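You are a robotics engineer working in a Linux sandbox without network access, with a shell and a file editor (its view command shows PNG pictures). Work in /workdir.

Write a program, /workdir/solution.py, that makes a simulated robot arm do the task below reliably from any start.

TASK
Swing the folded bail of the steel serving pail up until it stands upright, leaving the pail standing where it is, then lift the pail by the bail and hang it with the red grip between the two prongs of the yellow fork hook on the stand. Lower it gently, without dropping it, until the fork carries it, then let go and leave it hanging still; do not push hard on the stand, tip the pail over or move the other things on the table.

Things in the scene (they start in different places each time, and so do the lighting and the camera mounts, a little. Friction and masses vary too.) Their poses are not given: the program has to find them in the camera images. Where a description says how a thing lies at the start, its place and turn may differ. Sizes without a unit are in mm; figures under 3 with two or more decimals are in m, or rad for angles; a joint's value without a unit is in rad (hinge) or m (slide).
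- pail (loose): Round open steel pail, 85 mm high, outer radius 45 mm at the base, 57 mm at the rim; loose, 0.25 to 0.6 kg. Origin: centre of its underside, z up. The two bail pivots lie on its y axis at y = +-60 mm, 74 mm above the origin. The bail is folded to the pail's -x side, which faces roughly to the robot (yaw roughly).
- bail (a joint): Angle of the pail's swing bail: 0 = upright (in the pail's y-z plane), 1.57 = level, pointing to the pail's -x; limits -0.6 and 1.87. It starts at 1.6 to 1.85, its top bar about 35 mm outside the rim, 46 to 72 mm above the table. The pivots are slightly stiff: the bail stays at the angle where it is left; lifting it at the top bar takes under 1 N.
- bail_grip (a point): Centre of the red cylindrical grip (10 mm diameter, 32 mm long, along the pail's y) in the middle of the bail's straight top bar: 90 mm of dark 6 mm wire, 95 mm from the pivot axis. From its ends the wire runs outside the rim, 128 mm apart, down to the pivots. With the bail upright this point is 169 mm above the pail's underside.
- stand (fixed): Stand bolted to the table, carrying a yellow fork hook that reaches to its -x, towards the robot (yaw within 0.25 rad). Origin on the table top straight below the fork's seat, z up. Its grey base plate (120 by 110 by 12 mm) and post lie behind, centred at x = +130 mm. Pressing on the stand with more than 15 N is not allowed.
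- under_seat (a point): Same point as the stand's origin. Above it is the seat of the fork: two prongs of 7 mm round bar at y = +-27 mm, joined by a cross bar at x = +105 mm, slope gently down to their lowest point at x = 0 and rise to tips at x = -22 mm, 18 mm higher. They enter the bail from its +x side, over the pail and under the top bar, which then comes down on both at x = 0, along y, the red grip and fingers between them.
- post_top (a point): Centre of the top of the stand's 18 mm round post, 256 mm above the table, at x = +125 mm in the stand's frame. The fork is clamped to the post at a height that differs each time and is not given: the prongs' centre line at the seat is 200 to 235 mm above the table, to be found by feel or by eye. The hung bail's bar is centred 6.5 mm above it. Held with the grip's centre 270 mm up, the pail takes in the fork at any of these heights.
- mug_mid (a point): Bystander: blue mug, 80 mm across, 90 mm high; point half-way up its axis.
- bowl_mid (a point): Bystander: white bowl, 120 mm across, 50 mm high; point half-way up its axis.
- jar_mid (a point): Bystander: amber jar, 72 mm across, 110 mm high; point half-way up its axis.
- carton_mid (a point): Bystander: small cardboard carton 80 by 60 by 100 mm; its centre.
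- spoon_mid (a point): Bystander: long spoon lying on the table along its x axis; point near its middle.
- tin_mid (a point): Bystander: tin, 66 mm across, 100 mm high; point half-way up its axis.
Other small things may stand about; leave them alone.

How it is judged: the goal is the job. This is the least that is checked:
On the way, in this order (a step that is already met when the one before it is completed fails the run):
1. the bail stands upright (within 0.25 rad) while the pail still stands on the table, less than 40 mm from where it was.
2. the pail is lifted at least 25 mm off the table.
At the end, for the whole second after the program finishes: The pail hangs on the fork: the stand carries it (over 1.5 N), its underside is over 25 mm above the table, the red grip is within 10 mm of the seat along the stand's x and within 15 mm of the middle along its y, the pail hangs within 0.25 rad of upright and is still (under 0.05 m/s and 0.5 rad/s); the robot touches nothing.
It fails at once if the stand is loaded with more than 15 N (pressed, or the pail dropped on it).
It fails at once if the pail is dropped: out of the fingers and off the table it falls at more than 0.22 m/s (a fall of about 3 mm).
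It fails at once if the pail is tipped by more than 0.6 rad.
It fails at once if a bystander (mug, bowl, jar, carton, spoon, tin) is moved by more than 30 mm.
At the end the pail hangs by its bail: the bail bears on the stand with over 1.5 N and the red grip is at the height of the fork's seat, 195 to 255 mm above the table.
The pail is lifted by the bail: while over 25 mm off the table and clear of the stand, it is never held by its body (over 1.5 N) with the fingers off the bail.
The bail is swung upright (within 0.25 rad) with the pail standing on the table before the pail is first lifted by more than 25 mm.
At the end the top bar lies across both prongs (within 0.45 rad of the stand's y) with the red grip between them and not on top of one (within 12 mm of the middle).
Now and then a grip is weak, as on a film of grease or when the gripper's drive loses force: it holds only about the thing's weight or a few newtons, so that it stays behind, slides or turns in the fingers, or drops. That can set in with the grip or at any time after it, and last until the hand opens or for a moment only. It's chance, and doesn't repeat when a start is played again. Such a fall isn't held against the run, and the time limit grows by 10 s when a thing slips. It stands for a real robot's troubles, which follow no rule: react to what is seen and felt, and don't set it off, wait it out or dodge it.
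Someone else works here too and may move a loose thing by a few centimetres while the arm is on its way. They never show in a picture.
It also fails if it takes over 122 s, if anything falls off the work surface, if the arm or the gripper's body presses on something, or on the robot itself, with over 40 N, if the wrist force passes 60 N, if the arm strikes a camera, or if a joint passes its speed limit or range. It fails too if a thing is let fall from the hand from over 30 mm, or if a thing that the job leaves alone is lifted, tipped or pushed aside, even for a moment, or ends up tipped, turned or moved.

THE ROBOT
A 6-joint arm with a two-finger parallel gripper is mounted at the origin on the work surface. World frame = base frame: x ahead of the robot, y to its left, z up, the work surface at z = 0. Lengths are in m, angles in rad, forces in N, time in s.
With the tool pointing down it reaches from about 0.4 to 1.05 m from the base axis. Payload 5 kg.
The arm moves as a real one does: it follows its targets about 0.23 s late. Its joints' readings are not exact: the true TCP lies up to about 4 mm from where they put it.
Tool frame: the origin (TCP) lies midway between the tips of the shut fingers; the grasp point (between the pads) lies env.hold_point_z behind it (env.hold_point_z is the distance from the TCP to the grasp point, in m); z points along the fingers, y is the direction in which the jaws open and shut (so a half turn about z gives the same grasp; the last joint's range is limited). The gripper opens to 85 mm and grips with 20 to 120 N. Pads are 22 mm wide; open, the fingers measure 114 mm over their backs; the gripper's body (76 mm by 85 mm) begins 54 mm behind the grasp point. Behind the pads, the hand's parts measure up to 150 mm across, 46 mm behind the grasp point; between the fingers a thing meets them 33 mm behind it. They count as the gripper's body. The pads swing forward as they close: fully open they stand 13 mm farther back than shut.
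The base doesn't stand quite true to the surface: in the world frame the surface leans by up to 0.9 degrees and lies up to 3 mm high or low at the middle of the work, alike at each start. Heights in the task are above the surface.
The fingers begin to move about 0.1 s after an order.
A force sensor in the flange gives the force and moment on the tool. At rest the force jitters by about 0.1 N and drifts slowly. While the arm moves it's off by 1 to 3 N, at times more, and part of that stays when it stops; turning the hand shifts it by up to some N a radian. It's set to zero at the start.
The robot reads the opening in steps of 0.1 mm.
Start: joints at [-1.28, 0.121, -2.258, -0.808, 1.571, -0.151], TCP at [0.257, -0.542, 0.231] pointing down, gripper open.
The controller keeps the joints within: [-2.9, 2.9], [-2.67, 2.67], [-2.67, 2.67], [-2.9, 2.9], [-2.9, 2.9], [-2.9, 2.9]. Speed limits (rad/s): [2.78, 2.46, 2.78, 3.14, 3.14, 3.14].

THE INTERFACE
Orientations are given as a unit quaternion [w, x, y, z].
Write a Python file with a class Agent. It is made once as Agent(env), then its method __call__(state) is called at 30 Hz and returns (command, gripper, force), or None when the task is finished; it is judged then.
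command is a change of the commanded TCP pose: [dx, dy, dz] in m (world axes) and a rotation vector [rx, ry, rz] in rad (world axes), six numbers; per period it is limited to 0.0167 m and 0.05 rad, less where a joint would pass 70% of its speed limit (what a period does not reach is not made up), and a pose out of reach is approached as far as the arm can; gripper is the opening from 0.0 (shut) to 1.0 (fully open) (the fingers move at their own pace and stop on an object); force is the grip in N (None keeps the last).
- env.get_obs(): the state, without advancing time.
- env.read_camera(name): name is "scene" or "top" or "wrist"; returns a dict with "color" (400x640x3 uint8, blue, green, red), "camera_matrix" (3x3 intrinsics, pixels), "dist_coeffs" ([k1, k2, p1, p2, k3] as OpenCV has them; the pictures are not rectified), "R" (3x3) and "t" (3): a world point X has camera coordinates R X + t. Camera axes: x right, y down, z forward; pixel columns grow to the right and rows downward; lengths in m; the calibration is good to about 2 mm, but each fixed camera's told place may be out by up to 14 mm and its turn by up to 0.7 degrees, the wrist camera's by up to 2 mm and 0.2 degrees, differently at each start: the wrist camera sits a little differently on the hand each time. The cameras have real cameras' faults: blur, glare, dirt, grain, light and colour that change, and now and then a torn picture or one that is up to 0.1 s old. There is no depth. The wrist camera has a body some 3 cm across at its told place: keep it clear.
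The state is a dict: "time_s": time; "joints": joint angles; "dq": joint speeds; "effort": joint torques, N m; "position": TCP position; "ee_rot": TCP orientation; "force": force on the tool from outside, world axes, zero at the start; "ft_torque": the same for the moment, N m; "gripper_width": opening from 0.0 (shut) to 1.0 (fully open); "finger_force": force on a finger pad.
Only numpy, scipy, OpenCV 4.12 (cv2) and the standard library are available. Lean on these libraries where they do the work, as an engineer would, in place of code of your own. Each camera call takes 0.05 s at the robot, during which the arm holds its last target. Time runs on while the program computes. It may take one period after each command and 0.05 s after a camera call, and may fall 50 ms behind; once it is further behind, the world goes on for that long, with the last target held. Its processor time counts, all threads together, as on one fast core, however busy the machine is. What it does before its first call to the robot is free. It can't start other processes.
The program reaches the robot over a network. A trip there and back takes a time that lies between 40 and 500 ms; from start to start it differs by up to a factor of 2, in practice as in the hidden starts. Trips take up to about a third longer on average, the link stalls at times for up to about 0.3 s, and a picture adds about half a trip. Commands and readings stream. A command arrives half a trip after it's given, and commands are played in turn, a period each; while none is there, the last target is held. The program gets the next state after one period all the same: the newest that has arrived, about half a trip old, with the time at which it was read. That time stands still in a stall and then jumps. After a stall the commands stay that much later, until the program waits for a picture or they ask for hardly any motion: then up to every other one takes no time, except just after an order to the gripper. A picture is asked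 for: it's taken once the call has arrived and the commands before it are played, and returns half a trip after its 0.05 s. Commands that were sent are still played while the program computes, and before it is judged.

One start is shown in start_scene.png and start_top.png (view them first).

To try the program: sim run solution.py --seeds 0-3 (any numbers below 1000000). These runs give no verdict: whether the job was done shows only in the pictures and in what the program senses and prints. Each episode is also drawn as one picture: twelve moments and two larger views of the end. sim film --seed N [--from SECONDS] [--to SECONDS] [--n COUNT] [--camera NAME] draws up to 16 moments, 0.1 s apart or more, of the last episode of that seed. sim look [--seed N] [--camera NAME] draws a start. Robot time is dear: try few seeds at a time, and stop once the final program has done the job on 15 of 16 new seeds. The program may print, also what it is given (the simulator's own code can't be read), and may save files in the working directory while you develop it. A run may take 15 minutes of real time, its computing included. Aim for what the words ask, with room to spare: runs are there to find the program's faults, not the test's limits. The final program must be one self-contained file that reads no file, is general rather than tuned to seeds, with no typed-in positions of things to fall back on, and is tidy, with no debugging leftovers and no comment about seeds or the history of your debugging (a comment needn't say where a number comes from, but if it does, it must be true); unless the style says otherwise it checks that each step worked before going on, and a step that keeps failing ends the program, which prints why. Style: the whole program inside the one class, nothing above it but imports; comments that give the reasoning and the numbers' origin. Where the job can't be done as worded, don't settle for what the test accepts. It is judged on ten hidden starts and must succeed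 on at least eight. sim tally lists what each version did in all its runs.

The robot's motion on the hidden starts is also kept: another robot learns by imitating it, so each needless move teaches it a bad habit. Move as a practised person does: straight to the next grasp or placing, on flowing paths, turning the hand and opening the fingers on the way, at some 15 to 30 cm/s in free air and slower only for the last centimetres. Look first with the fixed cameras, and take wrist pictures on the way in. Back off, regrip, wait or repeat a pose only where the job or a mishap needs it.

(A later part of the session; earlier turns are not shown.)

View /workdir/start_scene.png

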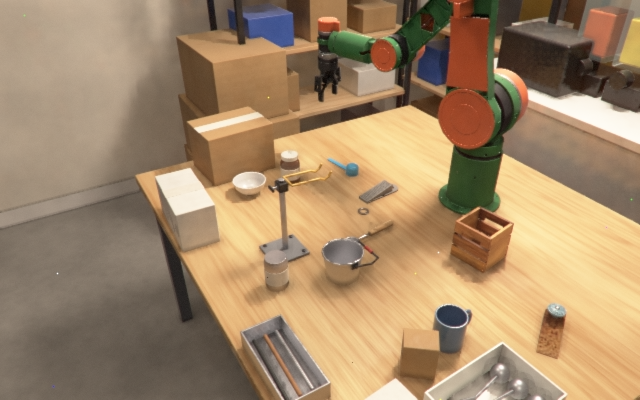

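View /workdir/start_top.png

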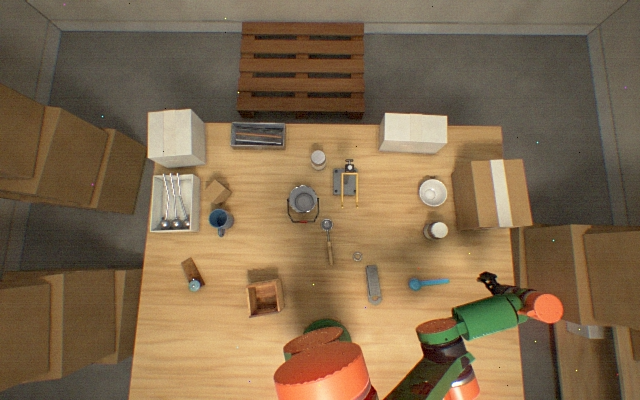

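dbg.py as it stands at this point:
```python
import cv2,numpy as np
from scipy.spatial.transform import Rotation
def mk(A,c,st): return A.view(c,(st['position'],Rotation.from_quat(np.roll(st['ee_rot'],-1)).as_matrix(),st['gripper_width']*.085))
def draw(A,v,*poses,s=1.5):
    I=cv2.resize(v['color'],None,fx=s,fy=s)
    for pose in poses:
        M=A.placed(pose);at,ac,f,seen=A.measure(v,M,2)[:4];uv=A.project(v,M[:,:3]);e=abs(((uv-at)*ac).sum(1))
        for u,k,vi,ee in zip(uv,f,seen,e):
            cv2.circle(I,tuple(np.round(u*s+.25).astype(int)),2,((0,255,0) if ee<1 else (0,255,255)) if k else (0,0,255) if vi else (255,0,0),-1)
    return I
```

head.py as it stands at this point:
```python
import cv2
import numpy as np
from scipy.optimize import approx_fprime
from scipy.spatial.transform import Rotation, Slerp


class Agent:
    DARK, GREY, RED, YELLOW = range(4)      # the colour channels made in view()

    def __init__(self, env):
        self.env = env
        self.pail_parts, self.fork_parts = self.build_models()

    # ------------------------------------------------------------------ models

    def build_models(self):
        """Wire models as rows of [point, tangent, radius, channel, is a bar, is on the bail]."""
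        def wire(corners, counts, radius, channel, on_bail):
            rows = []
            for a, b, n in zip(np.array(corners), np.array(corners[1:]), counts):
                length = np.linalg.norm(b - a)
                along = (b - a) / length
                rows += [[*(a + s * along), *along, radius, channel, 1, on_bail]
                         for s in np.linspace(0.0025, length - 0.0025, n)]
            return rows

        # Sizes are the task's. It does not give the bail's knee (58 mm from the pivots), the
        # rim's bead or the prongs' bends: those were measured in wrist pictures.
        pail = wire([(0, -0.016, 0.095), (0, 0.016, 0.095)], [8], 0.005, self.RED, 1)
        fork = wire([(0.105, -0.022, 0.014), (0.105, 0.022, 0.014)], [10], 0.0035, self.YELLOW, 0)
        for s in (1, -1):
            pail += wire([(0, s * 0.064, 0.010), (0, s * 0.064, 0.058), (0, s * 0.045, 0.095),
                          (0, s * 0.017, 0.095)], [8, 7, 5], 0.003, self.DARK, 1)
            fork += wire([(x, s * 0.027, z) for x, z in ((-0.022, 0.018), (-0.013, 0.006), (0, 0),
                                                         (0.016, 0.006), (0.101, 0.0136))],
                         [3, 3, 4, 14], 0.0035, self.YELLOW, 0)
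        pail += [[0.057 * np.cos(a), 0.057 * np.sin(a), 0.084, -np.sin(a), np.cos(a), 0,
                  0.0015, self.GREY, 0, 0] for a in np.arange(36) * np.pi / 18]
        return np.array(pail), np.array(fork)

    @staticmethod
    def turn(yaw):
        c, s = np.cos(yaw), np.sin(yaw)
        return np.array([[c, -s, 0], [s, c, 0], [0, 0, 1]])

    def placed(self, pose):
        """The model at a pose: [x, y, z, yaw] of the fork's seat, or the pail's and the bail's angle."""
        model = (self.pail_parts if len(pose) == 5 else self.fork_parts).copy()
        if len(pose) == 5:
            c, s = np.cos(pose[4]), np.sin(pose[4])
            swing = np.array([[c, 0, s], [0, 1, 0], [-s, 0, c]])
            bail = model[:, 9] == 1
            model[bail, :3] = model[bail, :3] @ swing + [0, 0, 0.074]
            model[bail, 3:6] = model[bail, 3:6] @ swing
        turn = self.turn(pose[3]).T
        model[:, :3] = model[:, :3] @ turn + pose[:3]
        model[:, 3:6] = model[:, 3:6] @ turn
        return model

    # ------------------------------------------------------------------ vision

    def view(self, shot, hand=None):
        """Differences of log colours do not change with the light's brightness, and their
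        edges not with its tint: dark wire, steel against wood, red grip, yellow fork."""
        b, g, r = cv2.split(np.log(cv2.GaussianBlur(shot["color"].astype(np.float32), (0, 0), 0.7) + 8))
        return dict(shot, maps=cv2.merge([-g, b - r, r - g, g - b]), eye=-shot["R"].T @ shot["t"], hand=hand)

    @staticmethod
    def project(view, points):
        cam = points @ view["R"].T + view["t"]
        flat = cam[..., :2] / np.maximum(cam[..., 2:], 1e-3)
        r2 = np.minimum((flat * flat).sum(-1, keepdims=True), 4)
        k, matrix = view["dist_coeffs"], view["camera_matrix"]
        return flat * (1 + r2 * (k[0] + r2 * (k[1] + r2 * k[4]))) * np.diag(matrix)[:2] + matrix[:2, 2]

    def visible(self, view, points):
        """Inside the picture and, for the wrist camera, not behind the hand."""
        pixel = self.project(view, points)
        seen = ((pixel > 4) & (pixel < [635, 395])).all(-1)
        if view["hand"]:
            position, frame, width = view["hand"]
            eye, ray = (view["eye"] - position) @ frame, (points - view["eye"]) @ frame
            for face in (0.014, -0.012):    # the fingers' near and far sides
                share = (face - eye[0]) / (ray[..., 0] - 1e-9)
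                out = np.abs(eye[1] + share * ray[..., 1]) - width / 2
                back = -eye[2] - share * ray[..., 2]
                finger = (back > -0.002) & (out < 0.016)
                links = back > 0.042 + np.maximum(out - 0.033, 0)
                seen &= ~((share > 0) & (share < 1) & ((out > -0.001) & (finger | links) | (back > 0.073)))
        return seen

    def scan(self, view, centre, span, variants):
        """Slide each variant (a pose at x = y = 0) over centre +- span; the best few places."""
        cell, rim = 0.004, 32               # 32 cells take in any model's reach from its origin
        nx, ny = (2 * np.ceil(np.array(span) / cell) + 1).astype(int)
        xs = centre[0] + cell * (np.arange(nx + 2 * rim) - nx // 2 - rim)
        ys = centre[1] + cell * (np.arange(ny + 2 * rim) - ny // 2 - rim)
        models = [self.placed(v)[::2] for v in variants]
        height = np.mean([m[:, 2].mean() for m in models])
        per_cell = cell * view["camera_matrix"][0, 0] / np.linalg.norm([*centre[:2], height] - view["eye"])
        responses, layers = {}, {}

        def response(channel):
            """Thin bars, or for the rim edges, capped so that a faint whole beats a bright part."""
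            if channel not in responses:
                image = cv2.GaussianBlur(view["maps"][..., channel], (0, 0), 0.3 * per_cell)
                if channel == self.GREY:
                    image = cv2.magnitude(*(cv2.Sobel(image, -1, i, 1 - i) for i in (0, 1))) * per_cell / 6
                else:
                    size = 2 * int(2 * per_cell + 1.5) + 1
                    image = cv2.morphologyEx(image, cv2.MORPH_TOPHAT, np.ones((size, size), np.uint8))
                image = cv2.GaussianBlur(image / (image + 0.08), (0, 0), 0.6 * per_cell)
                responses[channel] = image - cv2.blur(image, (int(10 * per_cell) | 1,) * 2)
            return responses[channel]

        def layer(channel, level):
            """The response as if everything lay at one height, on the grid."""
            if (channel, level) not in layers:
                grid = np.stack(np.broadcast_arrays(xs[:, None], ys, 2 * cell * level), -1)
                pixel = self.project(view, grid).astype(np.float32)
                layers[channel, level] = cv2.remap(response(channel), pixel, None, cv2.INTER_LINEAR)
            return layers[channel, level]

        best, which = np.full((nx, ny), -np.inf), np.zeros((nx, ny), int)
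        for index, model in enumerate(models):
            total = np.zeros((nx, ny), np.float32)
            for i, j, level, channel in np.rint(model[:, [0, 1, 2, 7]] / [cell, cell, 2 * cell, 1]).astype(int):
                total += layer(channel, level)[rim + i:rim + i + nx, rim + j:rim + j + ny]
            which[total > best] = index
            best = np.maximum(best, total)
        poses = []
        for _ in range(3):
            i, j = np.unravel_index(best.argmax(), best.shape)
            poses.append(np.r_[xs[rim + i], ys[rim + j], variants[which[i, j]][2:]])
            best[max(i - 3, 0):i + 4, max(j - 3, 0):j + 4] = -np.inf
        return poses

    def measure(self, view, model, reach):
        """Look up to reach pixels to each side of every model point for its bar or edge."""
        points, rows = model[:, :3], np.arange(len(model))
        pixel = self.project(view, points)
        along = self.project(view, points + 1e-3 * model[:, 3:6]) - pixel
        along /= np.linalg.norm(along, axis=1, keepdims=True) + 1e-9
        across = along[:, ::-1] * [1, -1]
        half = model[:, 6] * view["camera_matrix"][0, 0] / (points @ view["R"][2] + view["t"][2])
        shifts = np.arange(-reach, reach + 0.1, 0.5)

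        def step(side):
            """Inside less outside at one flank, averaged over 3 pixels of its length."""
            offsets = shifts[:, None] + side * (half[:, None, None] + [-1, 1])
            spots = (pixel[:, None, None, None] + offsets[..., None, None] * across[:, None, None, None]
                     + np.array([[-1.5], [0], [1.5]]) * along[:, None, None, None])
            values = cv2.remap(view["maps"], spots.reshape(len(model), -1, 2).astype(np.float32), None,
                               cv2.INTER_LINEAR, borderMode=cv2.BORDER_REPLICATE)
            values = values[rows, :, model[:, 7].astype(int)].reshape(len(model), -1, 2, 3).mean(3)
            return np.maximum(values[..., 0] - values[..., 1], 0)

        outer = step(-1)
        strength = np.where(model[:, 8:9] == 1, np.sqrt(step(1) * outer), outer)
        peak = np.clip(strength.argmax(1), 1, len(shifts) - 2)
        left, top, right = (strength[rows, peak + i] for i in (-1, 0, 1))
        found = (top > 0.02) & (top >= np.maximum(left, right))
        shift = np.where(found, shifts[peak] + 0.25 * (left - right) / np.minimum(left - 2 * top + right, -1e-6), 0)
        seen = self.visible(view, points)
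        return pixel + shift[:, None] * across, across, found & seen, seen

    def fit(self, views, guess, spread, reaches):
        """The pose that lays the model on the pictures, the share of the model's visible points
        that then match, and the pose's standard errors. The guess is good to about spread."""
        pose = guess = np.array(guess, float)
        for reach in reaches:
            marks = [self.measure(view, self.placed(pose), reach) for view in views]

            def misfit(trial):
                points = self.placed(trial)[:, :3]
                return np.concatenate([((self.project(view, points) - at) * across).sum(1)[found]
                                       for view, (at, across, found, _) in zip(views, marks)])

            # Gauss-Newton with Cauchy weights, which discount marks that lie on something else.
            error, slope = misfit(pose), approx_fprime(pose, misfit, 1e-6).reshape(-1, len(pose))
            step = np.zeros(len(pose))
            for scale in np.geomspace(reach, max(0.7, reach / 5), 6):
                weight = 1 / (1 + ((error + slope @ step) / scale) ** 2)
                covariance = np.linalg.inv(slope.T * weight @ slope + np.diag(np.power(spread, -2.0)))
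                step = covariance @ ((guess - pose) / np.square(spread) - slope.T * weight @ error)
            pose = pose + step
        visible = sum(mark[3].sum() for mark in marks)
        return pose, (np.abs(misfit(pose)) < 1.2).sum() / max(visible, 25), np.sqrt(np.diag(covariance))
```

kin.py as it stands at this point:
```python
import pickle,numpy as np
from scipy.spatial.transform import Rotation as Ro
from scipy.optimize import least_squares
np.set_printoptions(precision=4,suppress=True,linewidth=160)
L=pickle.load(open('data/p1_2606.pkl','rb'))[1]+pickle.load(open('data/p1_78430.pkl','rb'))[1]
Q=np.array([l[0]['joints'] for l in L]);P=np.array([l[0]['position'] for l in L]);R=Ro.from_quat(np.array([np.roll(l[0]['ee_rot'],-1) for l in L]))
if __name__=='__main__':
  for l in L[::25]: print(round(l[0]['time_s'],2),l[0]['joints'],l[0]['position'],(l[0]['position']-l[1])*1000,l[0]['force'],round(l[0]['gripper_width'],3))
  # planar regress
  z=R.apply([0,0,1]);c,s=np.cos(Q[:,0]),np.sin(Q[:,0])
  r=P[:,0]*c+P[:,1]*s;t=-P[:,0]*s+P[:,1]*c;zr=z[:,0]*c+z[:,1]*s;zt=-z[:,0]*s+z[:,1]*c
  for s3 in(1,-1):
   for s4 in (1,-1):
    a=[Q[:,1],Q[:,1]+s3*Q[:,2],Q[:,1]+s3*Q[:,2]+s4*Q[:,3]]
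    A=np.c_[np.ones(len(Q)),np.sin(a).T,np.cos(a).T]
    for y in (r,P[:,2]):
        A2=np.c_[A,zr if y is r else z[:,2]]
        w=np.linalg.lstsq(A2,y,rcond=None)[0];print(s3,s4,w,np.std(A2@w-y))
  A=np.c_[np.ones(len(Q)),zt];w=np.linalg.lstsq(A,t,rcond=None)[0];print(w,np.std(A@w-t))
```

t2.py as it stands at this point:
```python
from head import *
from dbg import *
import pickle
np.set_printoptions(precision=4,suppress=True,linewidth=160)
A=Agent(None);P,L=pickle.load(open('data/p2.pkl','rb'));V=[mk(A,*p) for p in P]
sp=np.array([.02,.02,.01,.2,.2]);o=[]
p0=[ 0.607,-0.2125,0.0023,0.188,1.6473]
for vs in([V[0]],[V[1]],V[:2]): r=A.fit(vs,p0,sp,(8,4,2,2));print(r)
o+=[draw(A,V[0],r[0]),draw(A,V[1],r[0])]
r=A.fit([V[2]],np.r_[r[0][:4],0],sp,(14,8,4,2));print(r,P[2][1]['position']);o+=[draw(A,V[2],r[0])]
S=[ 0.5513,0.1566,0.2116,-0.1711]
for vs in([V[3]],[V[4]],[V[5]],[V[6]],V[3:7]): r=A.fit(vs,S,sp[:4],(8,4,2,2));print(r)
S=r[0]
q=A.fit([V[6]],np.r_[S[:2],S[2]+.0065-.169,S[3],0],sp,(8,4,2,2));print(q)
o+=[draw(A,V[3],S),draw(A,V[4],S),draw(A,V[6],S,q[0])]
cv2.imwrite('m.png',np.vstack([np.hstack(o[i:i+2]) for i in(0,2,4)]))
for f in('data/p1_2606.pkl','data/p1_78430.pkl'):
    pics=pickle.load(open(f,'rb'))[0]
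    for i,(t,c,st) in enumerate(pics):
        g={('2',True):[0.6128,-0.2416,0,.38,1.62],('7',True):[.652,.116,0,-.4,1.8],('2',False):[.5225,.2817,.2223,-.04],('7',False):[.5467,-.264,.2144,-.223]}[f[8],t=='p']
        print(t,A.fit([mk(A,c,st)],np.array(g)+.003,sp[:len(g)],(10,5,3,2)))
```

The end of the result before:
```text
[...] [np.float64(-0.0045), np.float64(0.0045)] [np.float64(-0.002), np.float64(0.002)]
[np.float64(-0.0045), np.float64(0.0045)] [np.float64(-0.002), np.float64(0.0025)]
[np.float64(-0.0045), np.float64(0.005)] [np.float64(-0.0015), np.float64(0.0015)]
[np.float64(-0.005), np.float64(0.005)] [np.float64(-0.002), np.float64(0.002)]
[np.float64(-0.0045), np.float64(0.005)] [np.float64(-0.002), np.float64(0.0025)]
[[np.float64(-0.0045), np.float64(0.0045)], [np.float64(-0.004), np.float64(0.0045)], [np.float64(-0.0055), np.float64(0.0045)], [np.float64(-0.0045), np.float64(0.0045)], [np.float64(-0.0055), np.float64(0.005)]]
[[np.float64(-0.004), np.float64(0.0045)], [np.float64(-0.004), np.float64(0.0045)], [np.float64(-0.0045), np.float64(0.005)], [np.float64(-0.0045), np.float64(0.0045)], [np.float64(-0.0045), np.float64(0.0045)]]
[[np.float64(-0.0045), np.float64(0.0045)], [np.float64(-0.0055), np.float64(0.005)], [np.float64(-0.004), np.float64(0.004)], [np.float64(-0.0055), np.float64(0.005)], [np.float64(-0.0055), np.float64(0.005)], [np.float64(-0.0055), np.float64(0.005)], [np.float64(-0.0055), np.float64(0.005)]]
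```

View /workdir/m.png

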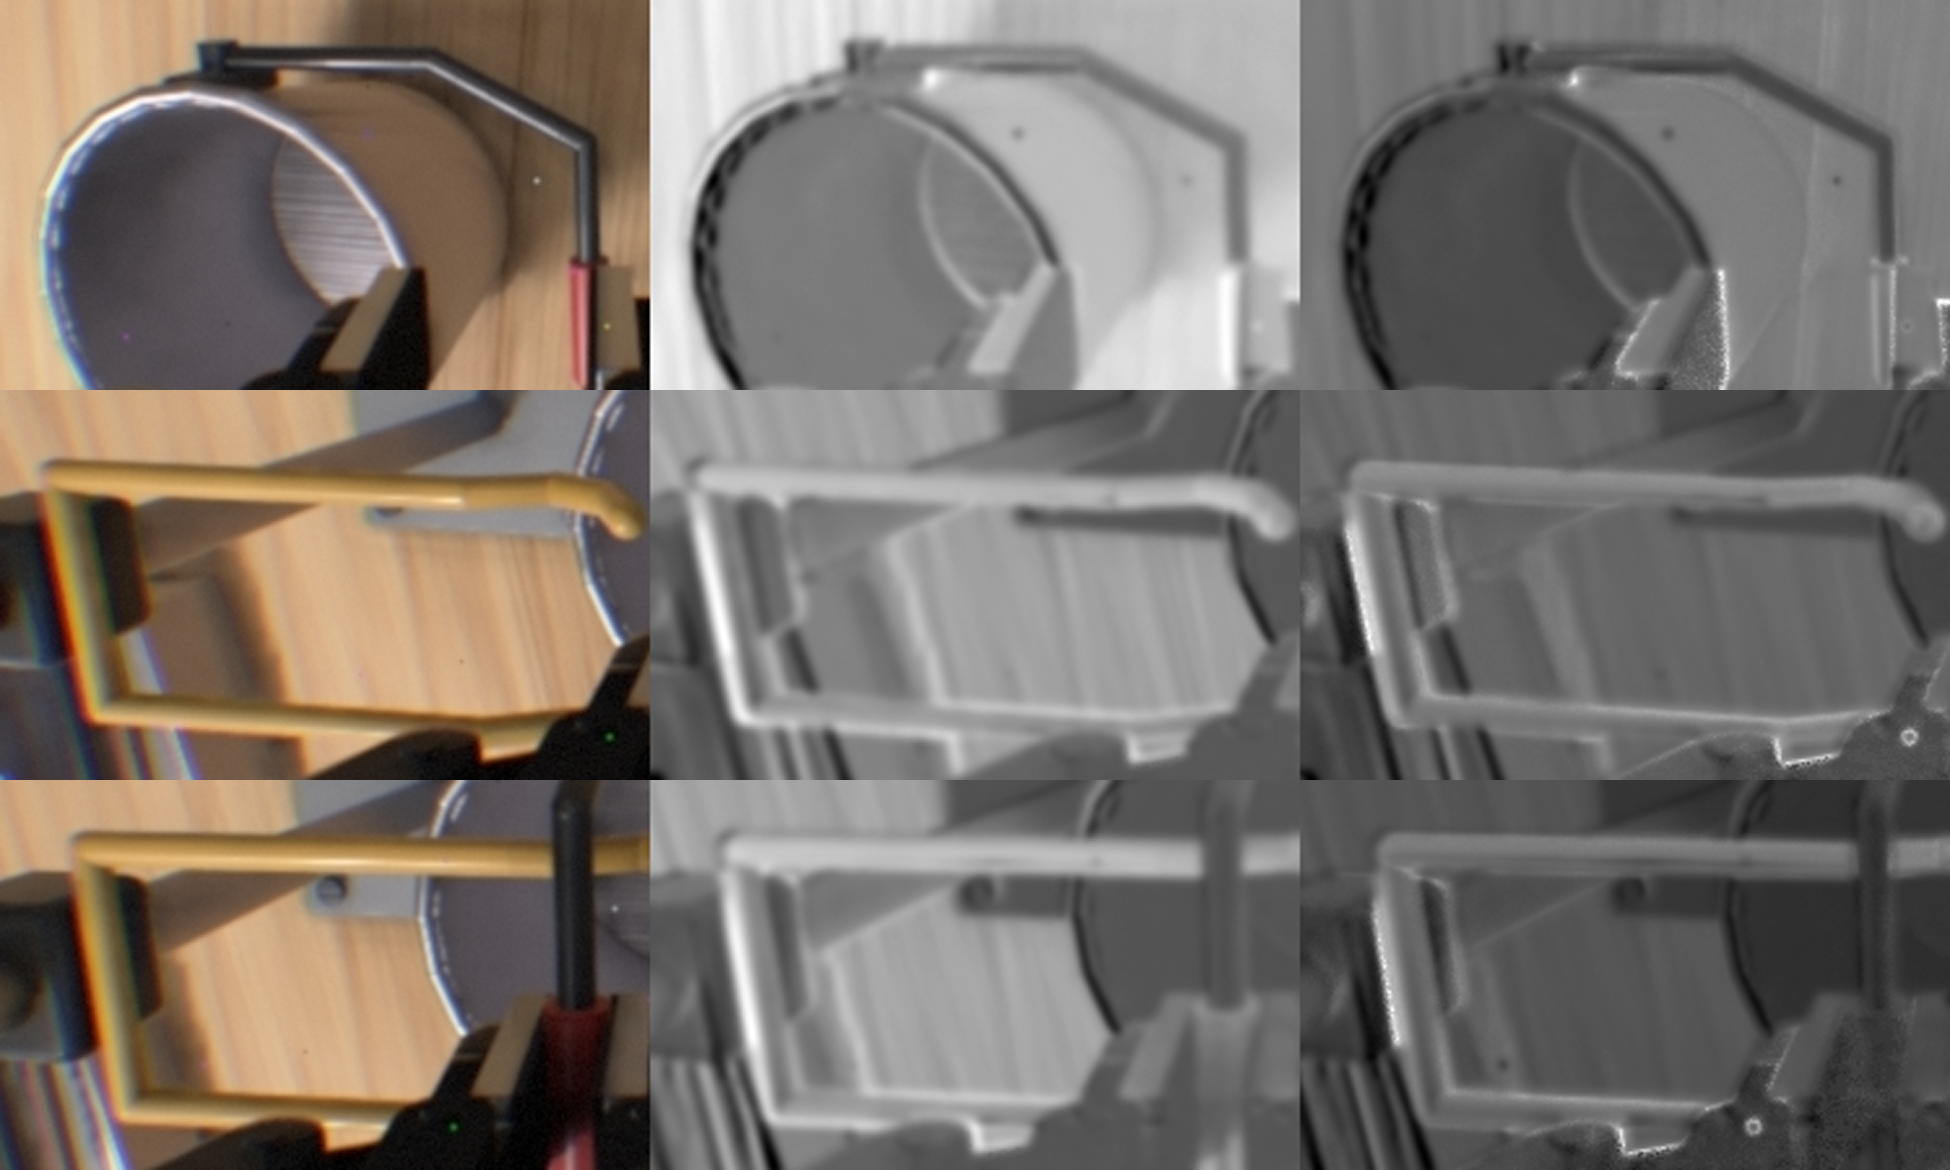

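```bash
cd /workdir; python3 - <<'E'
s=open('head.py').read()
a=s.index("    def view(self");b=s.index("    @staticmethod\n    def project")
s=s[:a]+'''    def view(self, shot, hand=None):
        """Differences of log colours do not change with the light's brightness, and their
        edges not with its tint: dark wire, steel against wood, red grip, yellow fork."""
        b, g, r = cv2.split(cv2.GaussianBlur(shot["color"].astype(np.float32), (0, 0), 0.7))
        k = self.CA if hand else 0.002
        cx, cy = shot["camera_matrix"][:2, 2]
        b, r = (cv2.warpAffine(c, np.array([[1 + e, 0, -e * cx], [0, 1 + e, -e * cy]]), c.shape[::-1],
                               borderMode=cv2.BORDER_REPLICATE) for c, e in ((b, k), (r, -k)))
        b, g, r = (np.log(c + self.OFF*g.mean()) for c in (b, g, r))
        return dict(shot, maps=cv2.merge([self.MIX*(b-r)-g, b - r, r - g, g - b]), eye=-shot["R"].T @ shot["t"], hand=hand)
    CA=.0048;OFF=.08;MIX=0

'''+s[b:]
s=s.replace('''        half = model[:, 6] * view["camera_matrix"][0, 0] / (points @ view["R"][2] + view["t"][2])
''','''        flank = np.cross(model[:, 3:6], points - view["eye"])
        flank *= model[:, 6:7] / (np.linalg.norm(flank, axis=1, keepdims=True) + 1e-9)
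        half = np.abs(((self.project(view, points + flank) - pixel) * across).sum(1))
''')
open('head.py','w').write(s)
E
cat > t3.py <<'E'
from head import *
from dbg import *
import pickle
np.set_printoptions(precision=1,suppress=True,linewidth=200)
A=Agent(None);sp=np.array([.02,.02,.01,.2,.2])
a=[p[1:] for p in pickle.load(open('data/p1_2606.pkl','rb'))[0]];b=[p[1:] for p in pickle.load(open('data/p1_78430.pkl','rb'))[0]];c=pickle.load(open('data/p2.pkl','rb'))[0]
sets=[(a[:5],[0.6128,-0.2416,0,.38,1.62]),(b[2:5],[.652,.116,0,-.4,1.8]),(c[:2],[.609,-.212,0,.16,1.68]),(c[2:3],[.609,-.212,0,.16,0]),(c[6:],[.553,.159,.05,-.17,0]),(a[5:],[.5225,.2817,.2223,-.04]),(b[5:],[.5467,-.264,.2144,-.223]),(c[3:],[.549,.156,.215,-.17])]
for A.CA,A.OFF,A.MIX in[(.0048,.08,0),(.0055,.08,0),(.0055,.08,2),(.0055,.5,2),(.0055,.5,4),(.0055,2,4)]:
    print(A.CA,A.OFF,A.MIX)
    for pics,g in sets:
        V=[mk(A,*p) for p in pics];R=[A.fit([v],g,sp[:len(g)],(10,5,3,2)) for v in V];J=A.fit(V,g,sp[:len(g)],(10,5,3,2))
        X=np.array([r[0] for r in R])
        print('  ',J[0]*1e3,'x',X[:,0]*1e3,'y',X[:,1]*1e3,'z',X[:,2]*1e3,'sh',np.array([r[1] for r in R])*100)
E
python3 t3.py
```

```text
0.0048 0.08 0
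   [ 612.9 -241.6    0.3  384.1 1622.4] x [613.  613.  612.5 612.5 612.6] y [-241.4 -241.3 -241.5 -241.8 -242. ] z [-0.9 -0.8  0.7  0.9  1.5] sh [91.7 85.  78.8 93.2 88.1]
   [ 652.1  116.3    1.  -399.  1793.5] x [651.6 652.1 652.2] y [115.9 116.5 116.3] z [1.3 0.7 1.2] sh [90.9 94.9 86.9]
   [ 607.8 -214.9    2.7  150.1 1629.1] x [607.5 614.2] y [-213.5 -211.7] z [ 0.7 -4.1] sh [68.  65.3]
   [ 610.3 -211.3    1.9  155.5   40.6] x [610.3] y [-211.3] z [1.9] sh [71.2]
   [ 553.5  159.2   46.7 -173.4    3.9] x [553.5] y [159.2] z [46.7] sh [84.2]
   [522.  282.  223.4 -44.1] x [522.1 522.3 522.7 522.6 523.7] y [282.1 281.6 282.5 282.3 280.3] z [222.9 223.  225.6 223.8 220.9] sh [100.   94.6  91.2 100.   89.6]
   [ 547.  -263.   216.9 -225.5] x [546.6 547.  547.2 547.4 547. ] y [-262.6 -263.5 -263.4 -263.  -263.2] z [216.8 215.6 215.5 217.2 216.9] sh [ 98.3  98.   97.7  98.3 100. ]
   [ 547.9  157.   210.9 -171.3] x [549.  547.4 546.  547.5] y [157.2 157.  154.7 157.1] z [210.  211.6 218.6 211.8] sh [88.4 91.7 97.1 93.8]
0.0055 0.08 0
   [ 612.9 -241.6    0.3  384.1 1622.4] x [613.  613.1 612.5 612.5 612.7] y [-241.4 -241.3 -241.5 -241.8 -242.1] z [-1.  -0.9  0.7  0.9  1.5] sh [91.7 85.  80.8 91.9 88.1]
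   [ 652.1  116.3    1.  -398.6 1792.9] x [651.5 652.1 652.4] y [115.9 116.5 116.3] z [1.3 0.7 0.6] sh [89.4 96.2 86.9]
   [ 608.2 -215.8    3.   135.7 1626.2] x [607.4 614.1] y [-213.9 -211.8] z [ 0.8 -4. ] sh [70. 66.]
   [ 610.2 -211.5    2.1  154.8   40.4] x [610.2] y [-211.5] z [2.1] sh [69.2]
   [ 553.4  159.2   46.7 -173.4    3. ] x [553.4] y [159.2] z [46.7] sh [85.5]
   [522.  282.  223.6 -44. ] x [522.  522.3 522.6 522.5 523.5] y [282.1 281.6 282.4 282.3 280.4] z [223.1 223.1 225.2 223.9 221.1] sh [100.   94.6  88.2 100.   89.6]
   [ 547.  -262.9  216.9 -225.9] x [546.6 546.9 547.2 547.5 546.9] y [-262.5 -263.5 -263.3 -262.9 -263.1] z [216.9 215.8 215.7 217.1 217. ] sh [ 98.3  98.  100.   98.3 100. ]
   [ 547.9  157.   211.  -171.8] x [549.  547.3 546.1 547.3] y [157.2 157.  154.7 157.1] z [210.  211.6 218.6 212. ] sh [86.  91.7 97.1 93.8]
0.0055 0.08 2
   [ 613.2 -241.8    0.1  384.3 1621.7] x [614.8 614.3 613.1 612.6 612.8] y [-241.6 -241.4 -241.7 -241.9 -242.2] z [-2.  -2.2  0.5  0.6  1.2] sh [81.9 77.5 80.8 86.5 89.3]
   [ 652.1  116.     0.7 -397.3 1799.8] x [652.  652.  652.5] y [115.5 116.2 116. ] z [0.7 0.2 0. ] sh [84.8 92.3 90.5]
   [ 610.2 -212.5   -0.5  118.3 1650. ] x [610.8 609.1] y [-212.6 -212.8] z [-2.5  0.7] sh [83.7 90.5]
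   [ 610.2 -211.7    2.   152.3   39.7] x [610.2] y [-211.7] z [2.] sh [73.1]
   [ 553.5  159.2   46.2 -173.9    3.6] x [553.5] y [159.2] z [46.2] sh [77.6]
   [522.  282.  223.6 -44. ] x [522.  522.3 522.6 522.5 523.5] y [282.1 281.6 282.4 282.3 280.4] z [223.1 223.1 225.2 223.9 221.1] sh [100.   94.6  88.2 100.   89.6]
   [ 547.  -262.9  216.9 -225.9] x [546.6 546.9 547.2 547.5 546.9] y [-262.5 -263.5 -263.3 -262.9 -263.1] z [216.9 215.8 215.7 217.1 217. ] sh [ 98.3  98.  100.   98.3 100. ]
   [ 547.9  157.   211.  -171.8] x [549.  547.3 546.1 547.3] y [157.2 157.  154.7 157.1] z [210.  211.6 218.6 212. ] sh [86.  91.7 97.1 93.8]
0.0055 0.5 2
   [ 613.1 -241.7    0.2  385.6 1622.2] x [614.2 614.2 613.  612.5 612.7] y [-241.4 -241.4 -241.6 -241.8 -242.1] z [-1.8 -2.4  0.5  0.7  1.4] sh [86.9 80.  84.6 87.8 89.3]
   [ 652.1  116.1    0.8 -396.7 1798.7] x [651.9 652.  652.5] y [115.6 116.3 116.1] z [ 0.8  0.4 -0. ] sh [87.9 93.6 90.5]
   [ 610.2 -212.6   -0.3  118.  1651.4] x [610.7 609.2] y [-212.5 -212.8] z [-0.4  0.5] sh [79.6 86. ]
   [ 610.3 -211.4    2.   156.8   42.5] x [610.3] y [-211.4] z [2.] sh [65.4]
   [ 553.5  159.2   46.2 -173.5    3.7] x [553.5] y [159.2] z [46.2] sh [77.6]
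   [521.9 282.1 223.7 -44.1] x [522.  522.1 522.5 522.3 523.2] y [282.1 281.7 282.4 282.4 280.7] z [223.1 223.4 225.3 224.  221.9] sh [100.   94.6  94.1 100.   89.6]
   [ 547.  -262.8  217.1 -226.7] x [546.7 547.  547.2 547.5 546.9] y [-262.4 -263.4 -263.2 -262.8 -263. ] z [216.8 215.8 215.8 217.2 217.1] sh [ 98.3  98.  100.   96.6 100. ]
   [ 547.9  156.9  211.  -171.8] x [548.6 547.8 546.1 547.1] y [157.1 156.9 154.7 157. ] z [210.3 211.  218.5 212.4] sh [93.  91.7 97.1 91.8]
0.0055 0.5 4
   [ 613.2 -241.8    0.3  385.7 1621.7] x [614.9 614.5 613.2 612.5 612.7] y [-241.4 -241.4 -241.7 -241.8 -242.2] z [-2.1 -3.1  0.5  0.6  1.3] sh [83.3 82.5 80.8 85.1 89.3]
   [ 652.1  116.     0.8 -395.  1802.6] x [652.  652.  652.5] y [115.5 116.3 116.1] z [ 0.7  0.3 -0. ] sh [83.3 91.  91.7]
   [ 610.3 -212.5   -0.4  118.2 1654.7] x [610.5 609.3] y [-212.4 -212.7] z [0.7 0.3] sh [83.7 86. ]
   [ 610.2 -211.7    2.   155.2   42.7] x [610.2] y [-211.7] z [2.] sh [69.2]
   [ 553.4  158.6   47.1 -177.4    7.6] x [553.4] y [158.6] z [47.1] sh [73.7]
   [521.9 282.1 223.7 -44.1] x [522.  522.1 522.5 522.3 523.2] y [282.1 281.7 282.4 282.4 280.7] z [223.1 223.4 225.3 224.  221.9] sh [100.   94.6  94.1 100.   89.6]
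   [ 547.  -262.8  217.1 -226.7] x [546.7 547.  547.2 547.5 546.9] y [-262.4 -263.4 -263.2 -262.8 -263. ] z [216.8 215.8 215.8 217.2 217.1] sh [ 98.3  98.  100.   96.6 100. ]
   [ 547.9  156.9  211.  -171.8] x [548.6 547.8 546.1 547.1] y [157.1 156.9 154.7 157. ] z [210.3 211.  218.5 212.4] sh [93.  91.7 97.1 91.8]
0.0055 2 4
   [ 613.1 -241.8    0.3  386.5 1623.2] x [614.6 614.3 613.  612.5 612.5] y [-241.4 -241.3 -241.6 -241.8 -242.2] z [-1.8 -2.1  0.5  0.8  1.8] sh [83.3 77.5 86.5 85.1 89.3]
   [ 652.1  116.2    0.9 -393.6 1802.4] x [652.1 652.  652.3] y [115.6 116.5 116.4] z [0.8 0.5 0.7] sh [86.4 93.6 88.1]
   [ 610.2 -212.6   -0.4  119.1 1653. ] x [610.6 609.7] y [-212.6 -212.6] z [-2.4 -0.2] sh [79.6 88.4]
   [ 610.3 -211.2    1.9  164.1   47.9] x [610.3] y [-211.2] z [1.9] sh [63.5]
   [ 553.5  157.4   49.5 -179.3   16.5] x [553.5] y [157.4] z [49.5] sh [72.4]
   [521.8 282.1 223.8 -44. ] x [522.  522.4 522.2 522.2 522.9] y [282.1 281.5 282.4 282.4 280.9] z [223.2 223.  225.2 224.  222.4] sh [96.6 91.9 85.7 96.6 91.7]
   [ 547.2 -262.8  216.5 -227.9] x [547.4 547.  547.4 547.5 547. ] y [-263.  -263.2 -262.9 -262.9 -262.9] z [214.4 215.9 216.2 213.2 217.1] sh [ 63.8  93.9 100.   60.3  98.3]
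   [ 548.3  156.8  210.5 -168.6] x [548.7 548.2 546.2 547.1] y [157.  156.7 154.6 156.9] z [210.1 210.5 218.5 212.3] sh [90.7 88.9 79.4 70.8]
```

```bash
cd /workdir; python3 - <<'E'
s=open('head.py').read()
a=s.index("            values = values[rows, :,");b=s.index("        outer = step(-1)")
s=s[:a]+'''            values = values.reshape(len(model), -1, 2, 3, 4).mean(3)
            steps = values[:, :, 0] - values[:, :, 1]
            # A glint can make the wire brighter than the wood, but leaves it greyer.
            steps[..., self.DARK] = np.maximum(steps[..., self.DARK], self.MIX * steps[..., self.GREY])
            return np.maximum(steps[rows, :, model[:, 7].astype(int)], 0)

'''+s[b:]
s=s.replace("self.MIX*(b-r)-g","-g")
open('head.py','w').write(s)
s=open('t3.py').read()
s=s.replace("[(.0048,.08,0),(.0055,.08,0),(.0055,.08,2),(.0055,.5,2),(.0055,.5,4),(.0055,2,4)]","[(.005,.1,3),(.005,.3,3),(.005,.3,6)]").replace("in sets:","in sets[:5]:")
s+='''    for p in c[2:6]:
        v=mk(A,*p);P=v['hand'][0];yaw=np.arctan2(-v['hand'][1][1,1],-v['hand'][1][0,1])
        g=np.r_[P-.014*v['hand'][1][:,2]-[0,0,.169],yaw,0]
        r=A.fit([v],g,np.array([.01,.01,.01,.02,.1]),(10,5,3,2));print('   hand',(r[0][:3]+A.turn(r[0][3])@[-.095*r[0][4],0,.169]-P)@v['hand'][1]*1e3,r[0][4]*1e3,r[1],r[2]*1e3)
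'''
open('t3.py','w').write(s)
E
python3 t3.py
```

```text
0.005 0.1 3
   [ 613.1 -241.9    0.3  386.5 1621.2] x [613.9 614.4 609.2 612.6 612.9] y [-241.5 -241.2 -242.1 -241.9 -242.4] z [-1.6 -2.8  2.9  0.5  1.2] sh [88.1 76.2 76.5 82.4 84.5]
   [ 652.1  116.1    0.8 -391.9 1797.8] x [651.9 652.  652.3] y [115.6 116.3 116. ] z [0.8 0.1 0.6] sh [78.8 82.1 86.9]
   [ 610.2 -212.5   -0.5  122.8 1650.8] x [610.7 609.3] y [-212.8 -212.7] z [-2.4  0.4] sh [77.6 88.4]
   [ 610.3 -211.5    1.9  155.7   41. ] x [610.3] y [-211.5] z [1.9] sh [80.8]
   [ 553.5  159.1   46.3 -168.7    5.1] x [553.5] y [159.1] z [46.3] sh [80.]
   hand [ -0.6   0.3 -16.8] 43.40491030298809 0.6923076923076923 [0.2 0.2 0.6 5.5 3.3]
   hand [ -1.2   0.3 -10.2] 19.419278657387153 0.7 [0.2 0.2 0.7 6.4 3.9]
   hand [ -1.9   0.3 -10.2] 16.320676441316213 0.7551020408163265 [0.2 0.2 0.7 6.6 4.2]
   hand [ -2.8   0.3 -10.3] 19.92191524706241 0.6875 [0.2 0.2 0.9 6.4 4.2]
0.005 0.3 3
   [ 613.  -241.8    0.3  390.3 1619.5] x [614.  614.6 609.9 612.5 612.9] y [-241.3 -241.  -241.9 -241.9 -242.4] z [-1.8 -3.5  2.4  0.5  1.2] sh [88.1 77.5 80.4 82.4 85.7]
   [ 652.1  116.1    0.8 -389.8 1800.4] x [651.9 652.1 652.4] y [115.6 116.4 116. ] z [0.9 0.8 0.2] sh [78.8 83.5 88.1]
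   [ 610.2 -212.5   -0.3  121.1 1653.4] x [610.6 609.4] y [-212.6 -212.7] z [-0.3  0.3] sh [79.6 90.7]
   [ 610.3 -211.3    1.8  157.2   41.8] x [610.3] y [-211.3] z [1.8] sh [71.2]
   [ 553.5  159.    46.4 -168.7    5.4] x [553.5] y [159.] z [46.4] sh [80.]
   hand [ -0.7   0.3 -16.6] 43.54534031084881 0.6730769230769231 [0.2 0.2 0.6 5.4 3.3]
   hand [ -1.1   0.3 -10.3] 19.28497734551778 0.7 [0.2 0.2 0.7 6.3 3.9]
   hand [ -1.9   0.2 -10.2] 15.680470530032201 0.7346938775510204 [0.2 0.2 0.7 6.5 4.2]
   hand [ -2.8   0.3 -10.3] 20.460629965912013 0.6875 [0.2 0.2 0.9 6.3 4.2]
0.005 0.3 6
   [ 613.3 -242.     0.2  387.8 1620.8] x [616.2 614.9 613.3 612.5 612.5] y [-241.6 -241.3 -241.9 -241.9 -242.2] z [-2.8 -3.7  0.5  0.5  1.8] sh [81.  75.  80.4 82.4 85.7]
   [ 652.1  116.     0.8 -389.  1809.5] x [652.1 652.  652.4] y [115.4 116.1 116.2] z [0.6 0.5 0.7] sh [75.8 78.2 90.5]
   [ 610.5 -212.4   -0.7  114.8 1656.1] x [610.7 608.9] y [-212.1 -212.7] z [0.5 0.7] sh [85.7 85.7]
   [ 610.3 -211.3    1.8  156.    41.3] x [610.3] y [-211.3] z [1.8] sh [73.1]
   [ 553.6  159.    46.1 -169.5    5.6] x [553.6] y [159.] z [46.1] sh [78.7]
   hand [ -0.7   0.3 -16.6] 43.49196747784515 0.6538461538461539 [0.2 0.2 0.6 5.7 3.4]
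   hand [ -1.1   0.2 -10.3] 18.876435012297392 0.68 [0.2 0.2 0.7 6.9 4. ]
   hand [ -1.8   0.2 -10.3] 15.532996900882736 0.6938775510204082 [0.2 0.2 0.8 7.  4.3]
   hand [ -2.7   0.3 -10.5] 20.879336597371076 0.6666666666666666 [0.2 0.2 0.9 6.8 4.3]
```

```bash
cd /workdir; python3 - <<'E'
import pickle,cv2,numpy as np
P,L=pickle.load(open('data/p2.pkl','rb'))
o=[cv2.resize((255*(P[i][0]['color'][90:370,210:420]/255.)**.65).astype(np.uint8),None,fx=2.4,fy=2.4,interpolation=cv2.INTER_CUBIC) for i in(1,2,3,5)]
I=np.hstack(o);I[::48]=(0,255,0)
cv2.imwrite('m.png',I)
np.set_printoptions(precision=2,suppress=True,linewidth=160)
for l in L:
    if 19.9<l[0]['time_s']<21.2: print(l[4],round(l[0]['time_s'],2),l[0]['position']*1e3,l[0]['force'],round(l[0]['gripper_width']*85,2),round(l[0]['finger_force'],1))
E
```

View /workdir/m.png

```text
top 19.93 [ 609.35 -212.1   154.58] [-0.24 -1.29 -1.61] 10.01 1.0
top 19.97 [ 609.38 -212.1   154.59] [-0.35 -1.37 -1.71] 10.01 1.1
top 20.0 [ 609.4  -212.1   154.59] [-0.23 -1.03 -1.35] 10.01 1.0
top 20.03 [ 609.42 -212.1   154.6 ] [-0.15 -1.27 -1.65] 10.01 1.1
top 20.07 [ 609.44 -212.1   154.61] [-0.32 -1.1  -1.85] 9.58 7.6
top 20.1 [ 609.47 -212.11  154.64] [ 0.47 -1.45 -0.86] 8.31 38.9
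top 20.13 [ 609.49 -212.12  154.65] [-0.02 -1.19 -1.69] 8.31 38.9
top 20.17 [ 609.51 -212.12  154.66] [ 0.02 -1.11 -1.8 ] 8.31 38.9
top 20.2 [ 609.51 -212.11  154.66] [-0.02 -1.14 -2.02] 8.31 38.9
top 20.23 [ 609.51 -212.1   154.66] [-0.13 -1.19 -1.79] 8.31 38.9
top 20.27 [ 609.51 -212.1   154.66] [-0.42 -1.48 -1.99] 8.31 38.9
top 20.3 [ 609.51 -212.1   154.66] [-0.19 -1.2  -1.74] 8.31 38.9
top 20.33 [ 609.52 -212.1   154.67] [-0.33 -1.22 -1.72] 8.31 38.9
top 20.37 [ 609.51 -212.1   154.66] [-0.16 -1.47 -1.69] 8.31 38.9
lift 20.4 [ 609.52 -212.1   154.66] [-0.17 -1.13 -1.93] 8.31 38.9
lift 20.43 [ 609.51 -212.1   154.66] [-0.28 -1.32 -1.67] 8.31 38.9
lift 20.47 [ 609.51 -212.1   154.67] [-0.2  -1.28 -1.95] 8.31 38.9
lift 20.5 [ 609.51 -212.1   154.66] [-0.26 -1.22 -2.02] 8.31 38.9
lift 20.52 [ 609.52 -212.1   154.67] [-0.2  -1.02 -1.75] 8.31 38.9
lift 20.57 [ 609.52 -212.1   154.67] [-0.23 -1.29 -1.78] 8.31 38.9
lift 20.6 [ 609.51 -212.1   154.66] [-0.29 -1.43 -1.87] 8.31 38.9
lift 20.63 [ 609.51 -212.1   154.66] [-0.26 -1.29 -1.96] 8.31 38.9
lift 20.67 [ 609.51 -212.09  154.65] [-0.33 -1.66 -1.2 ] 8.31 38.9
lift 20.7 [ 609.49 -212.09  154.62] [-0.22 -2.02  1.06] 8.31 39.1
lift 20.73 [ 609.47 -212.08  154.59] [-0.19 -2.46  2.82] 8.31 39.3
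lift 20.77 [ 609.43 -212.05  154.61] [-0.32 -2.24  1.19] 8.31 39.2
lift 20.8 [ 609.29 -211.97  154.69] [ 0.24 -1.44 -2.02] 8.31 38.9
lift 20.83 [ 609.03 -211.82  154.87] [ 0.19 -0.56 -6.64] 8.31 38.8
lift 20.87 [ 608.78 -211.68  155.4 ] [ 0.4  -0.28 -6.07] 8.31 38.8
lift 20.9 [ 608.6  -211.59  156.43] [ 0.34 -0.68 -6.56] 8.31 38.8
lift 20.93 [ 608.53 -211.55  158.01] [ 0.88 -0.27 -5.88] 8.31 38.8
lift 20.97 [ 608.52 -211.54  160.07] [ 0.38 -0.03 -7.21] 8.31 38.8
lift 21.0 [ 608.56 -211.56  162.57] [ 0.11  0.14 -6.65] 8.31 38.8
lift 21.03 [ 608.67 -211.62  165.45] [ 0.09 -0.47 -6.43] 8.31 38.8
lift 21.06 [ 608.78 -211.69  167.84] [-0.57 -0.66 -7.88] 8.31 38.8
lift 21.1 [ 609.04 -211.83  172.17] [-0.69 -0.55 -6.16] 8.31 38.8
lift 21.13 [ 609.27 -211.96  175.86] [ 0.79 -0.26 -5.87] 8.31 38.8
lift 21.17 [ 609.5  -212.08  179.67] [ 0.72 -1.03 -5.94] 8.31 38.8
```

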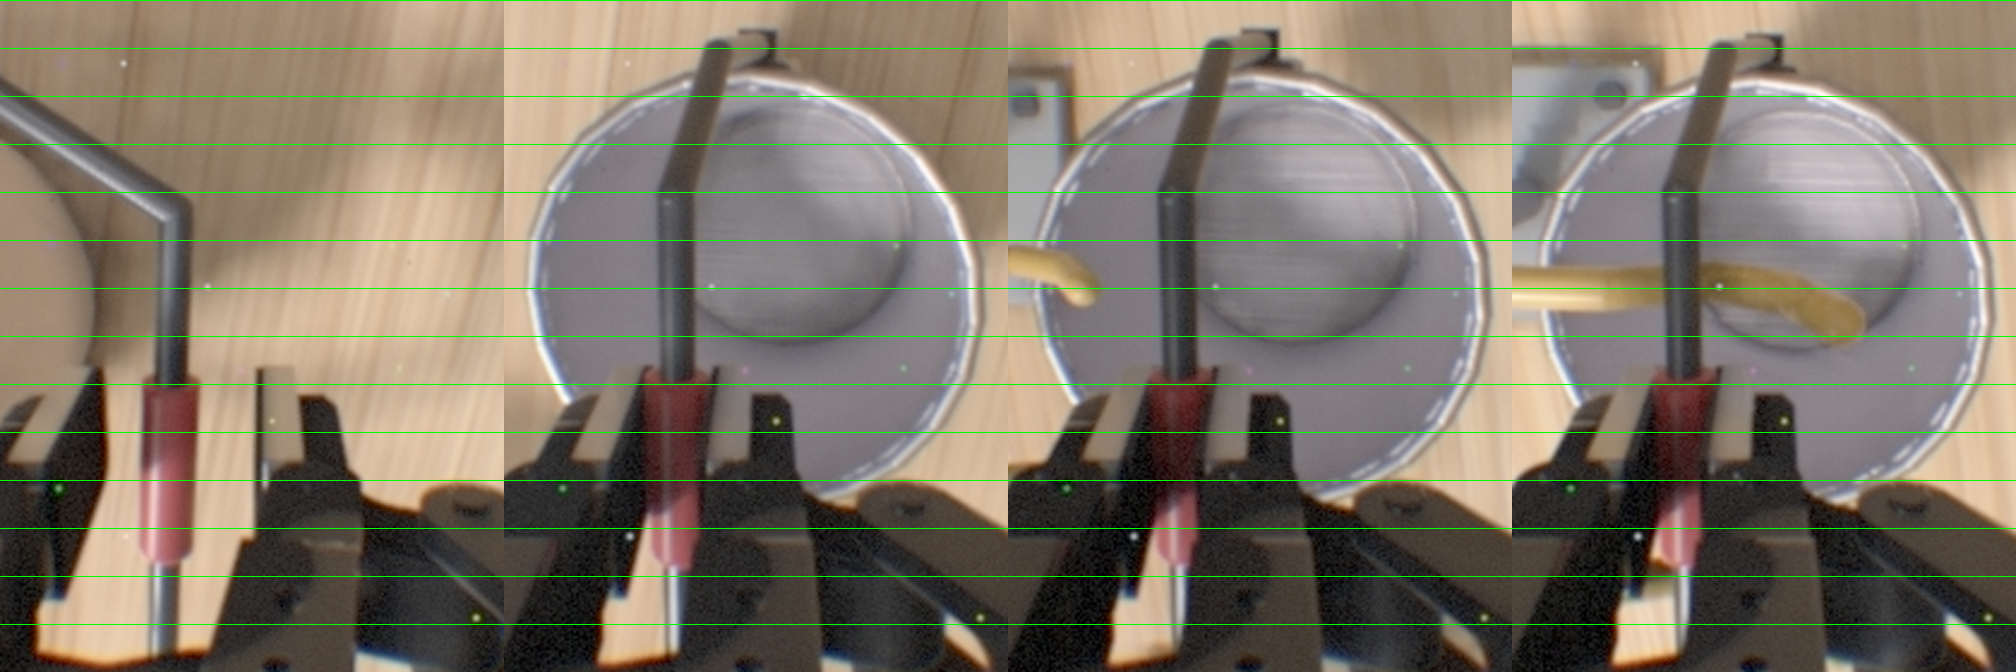

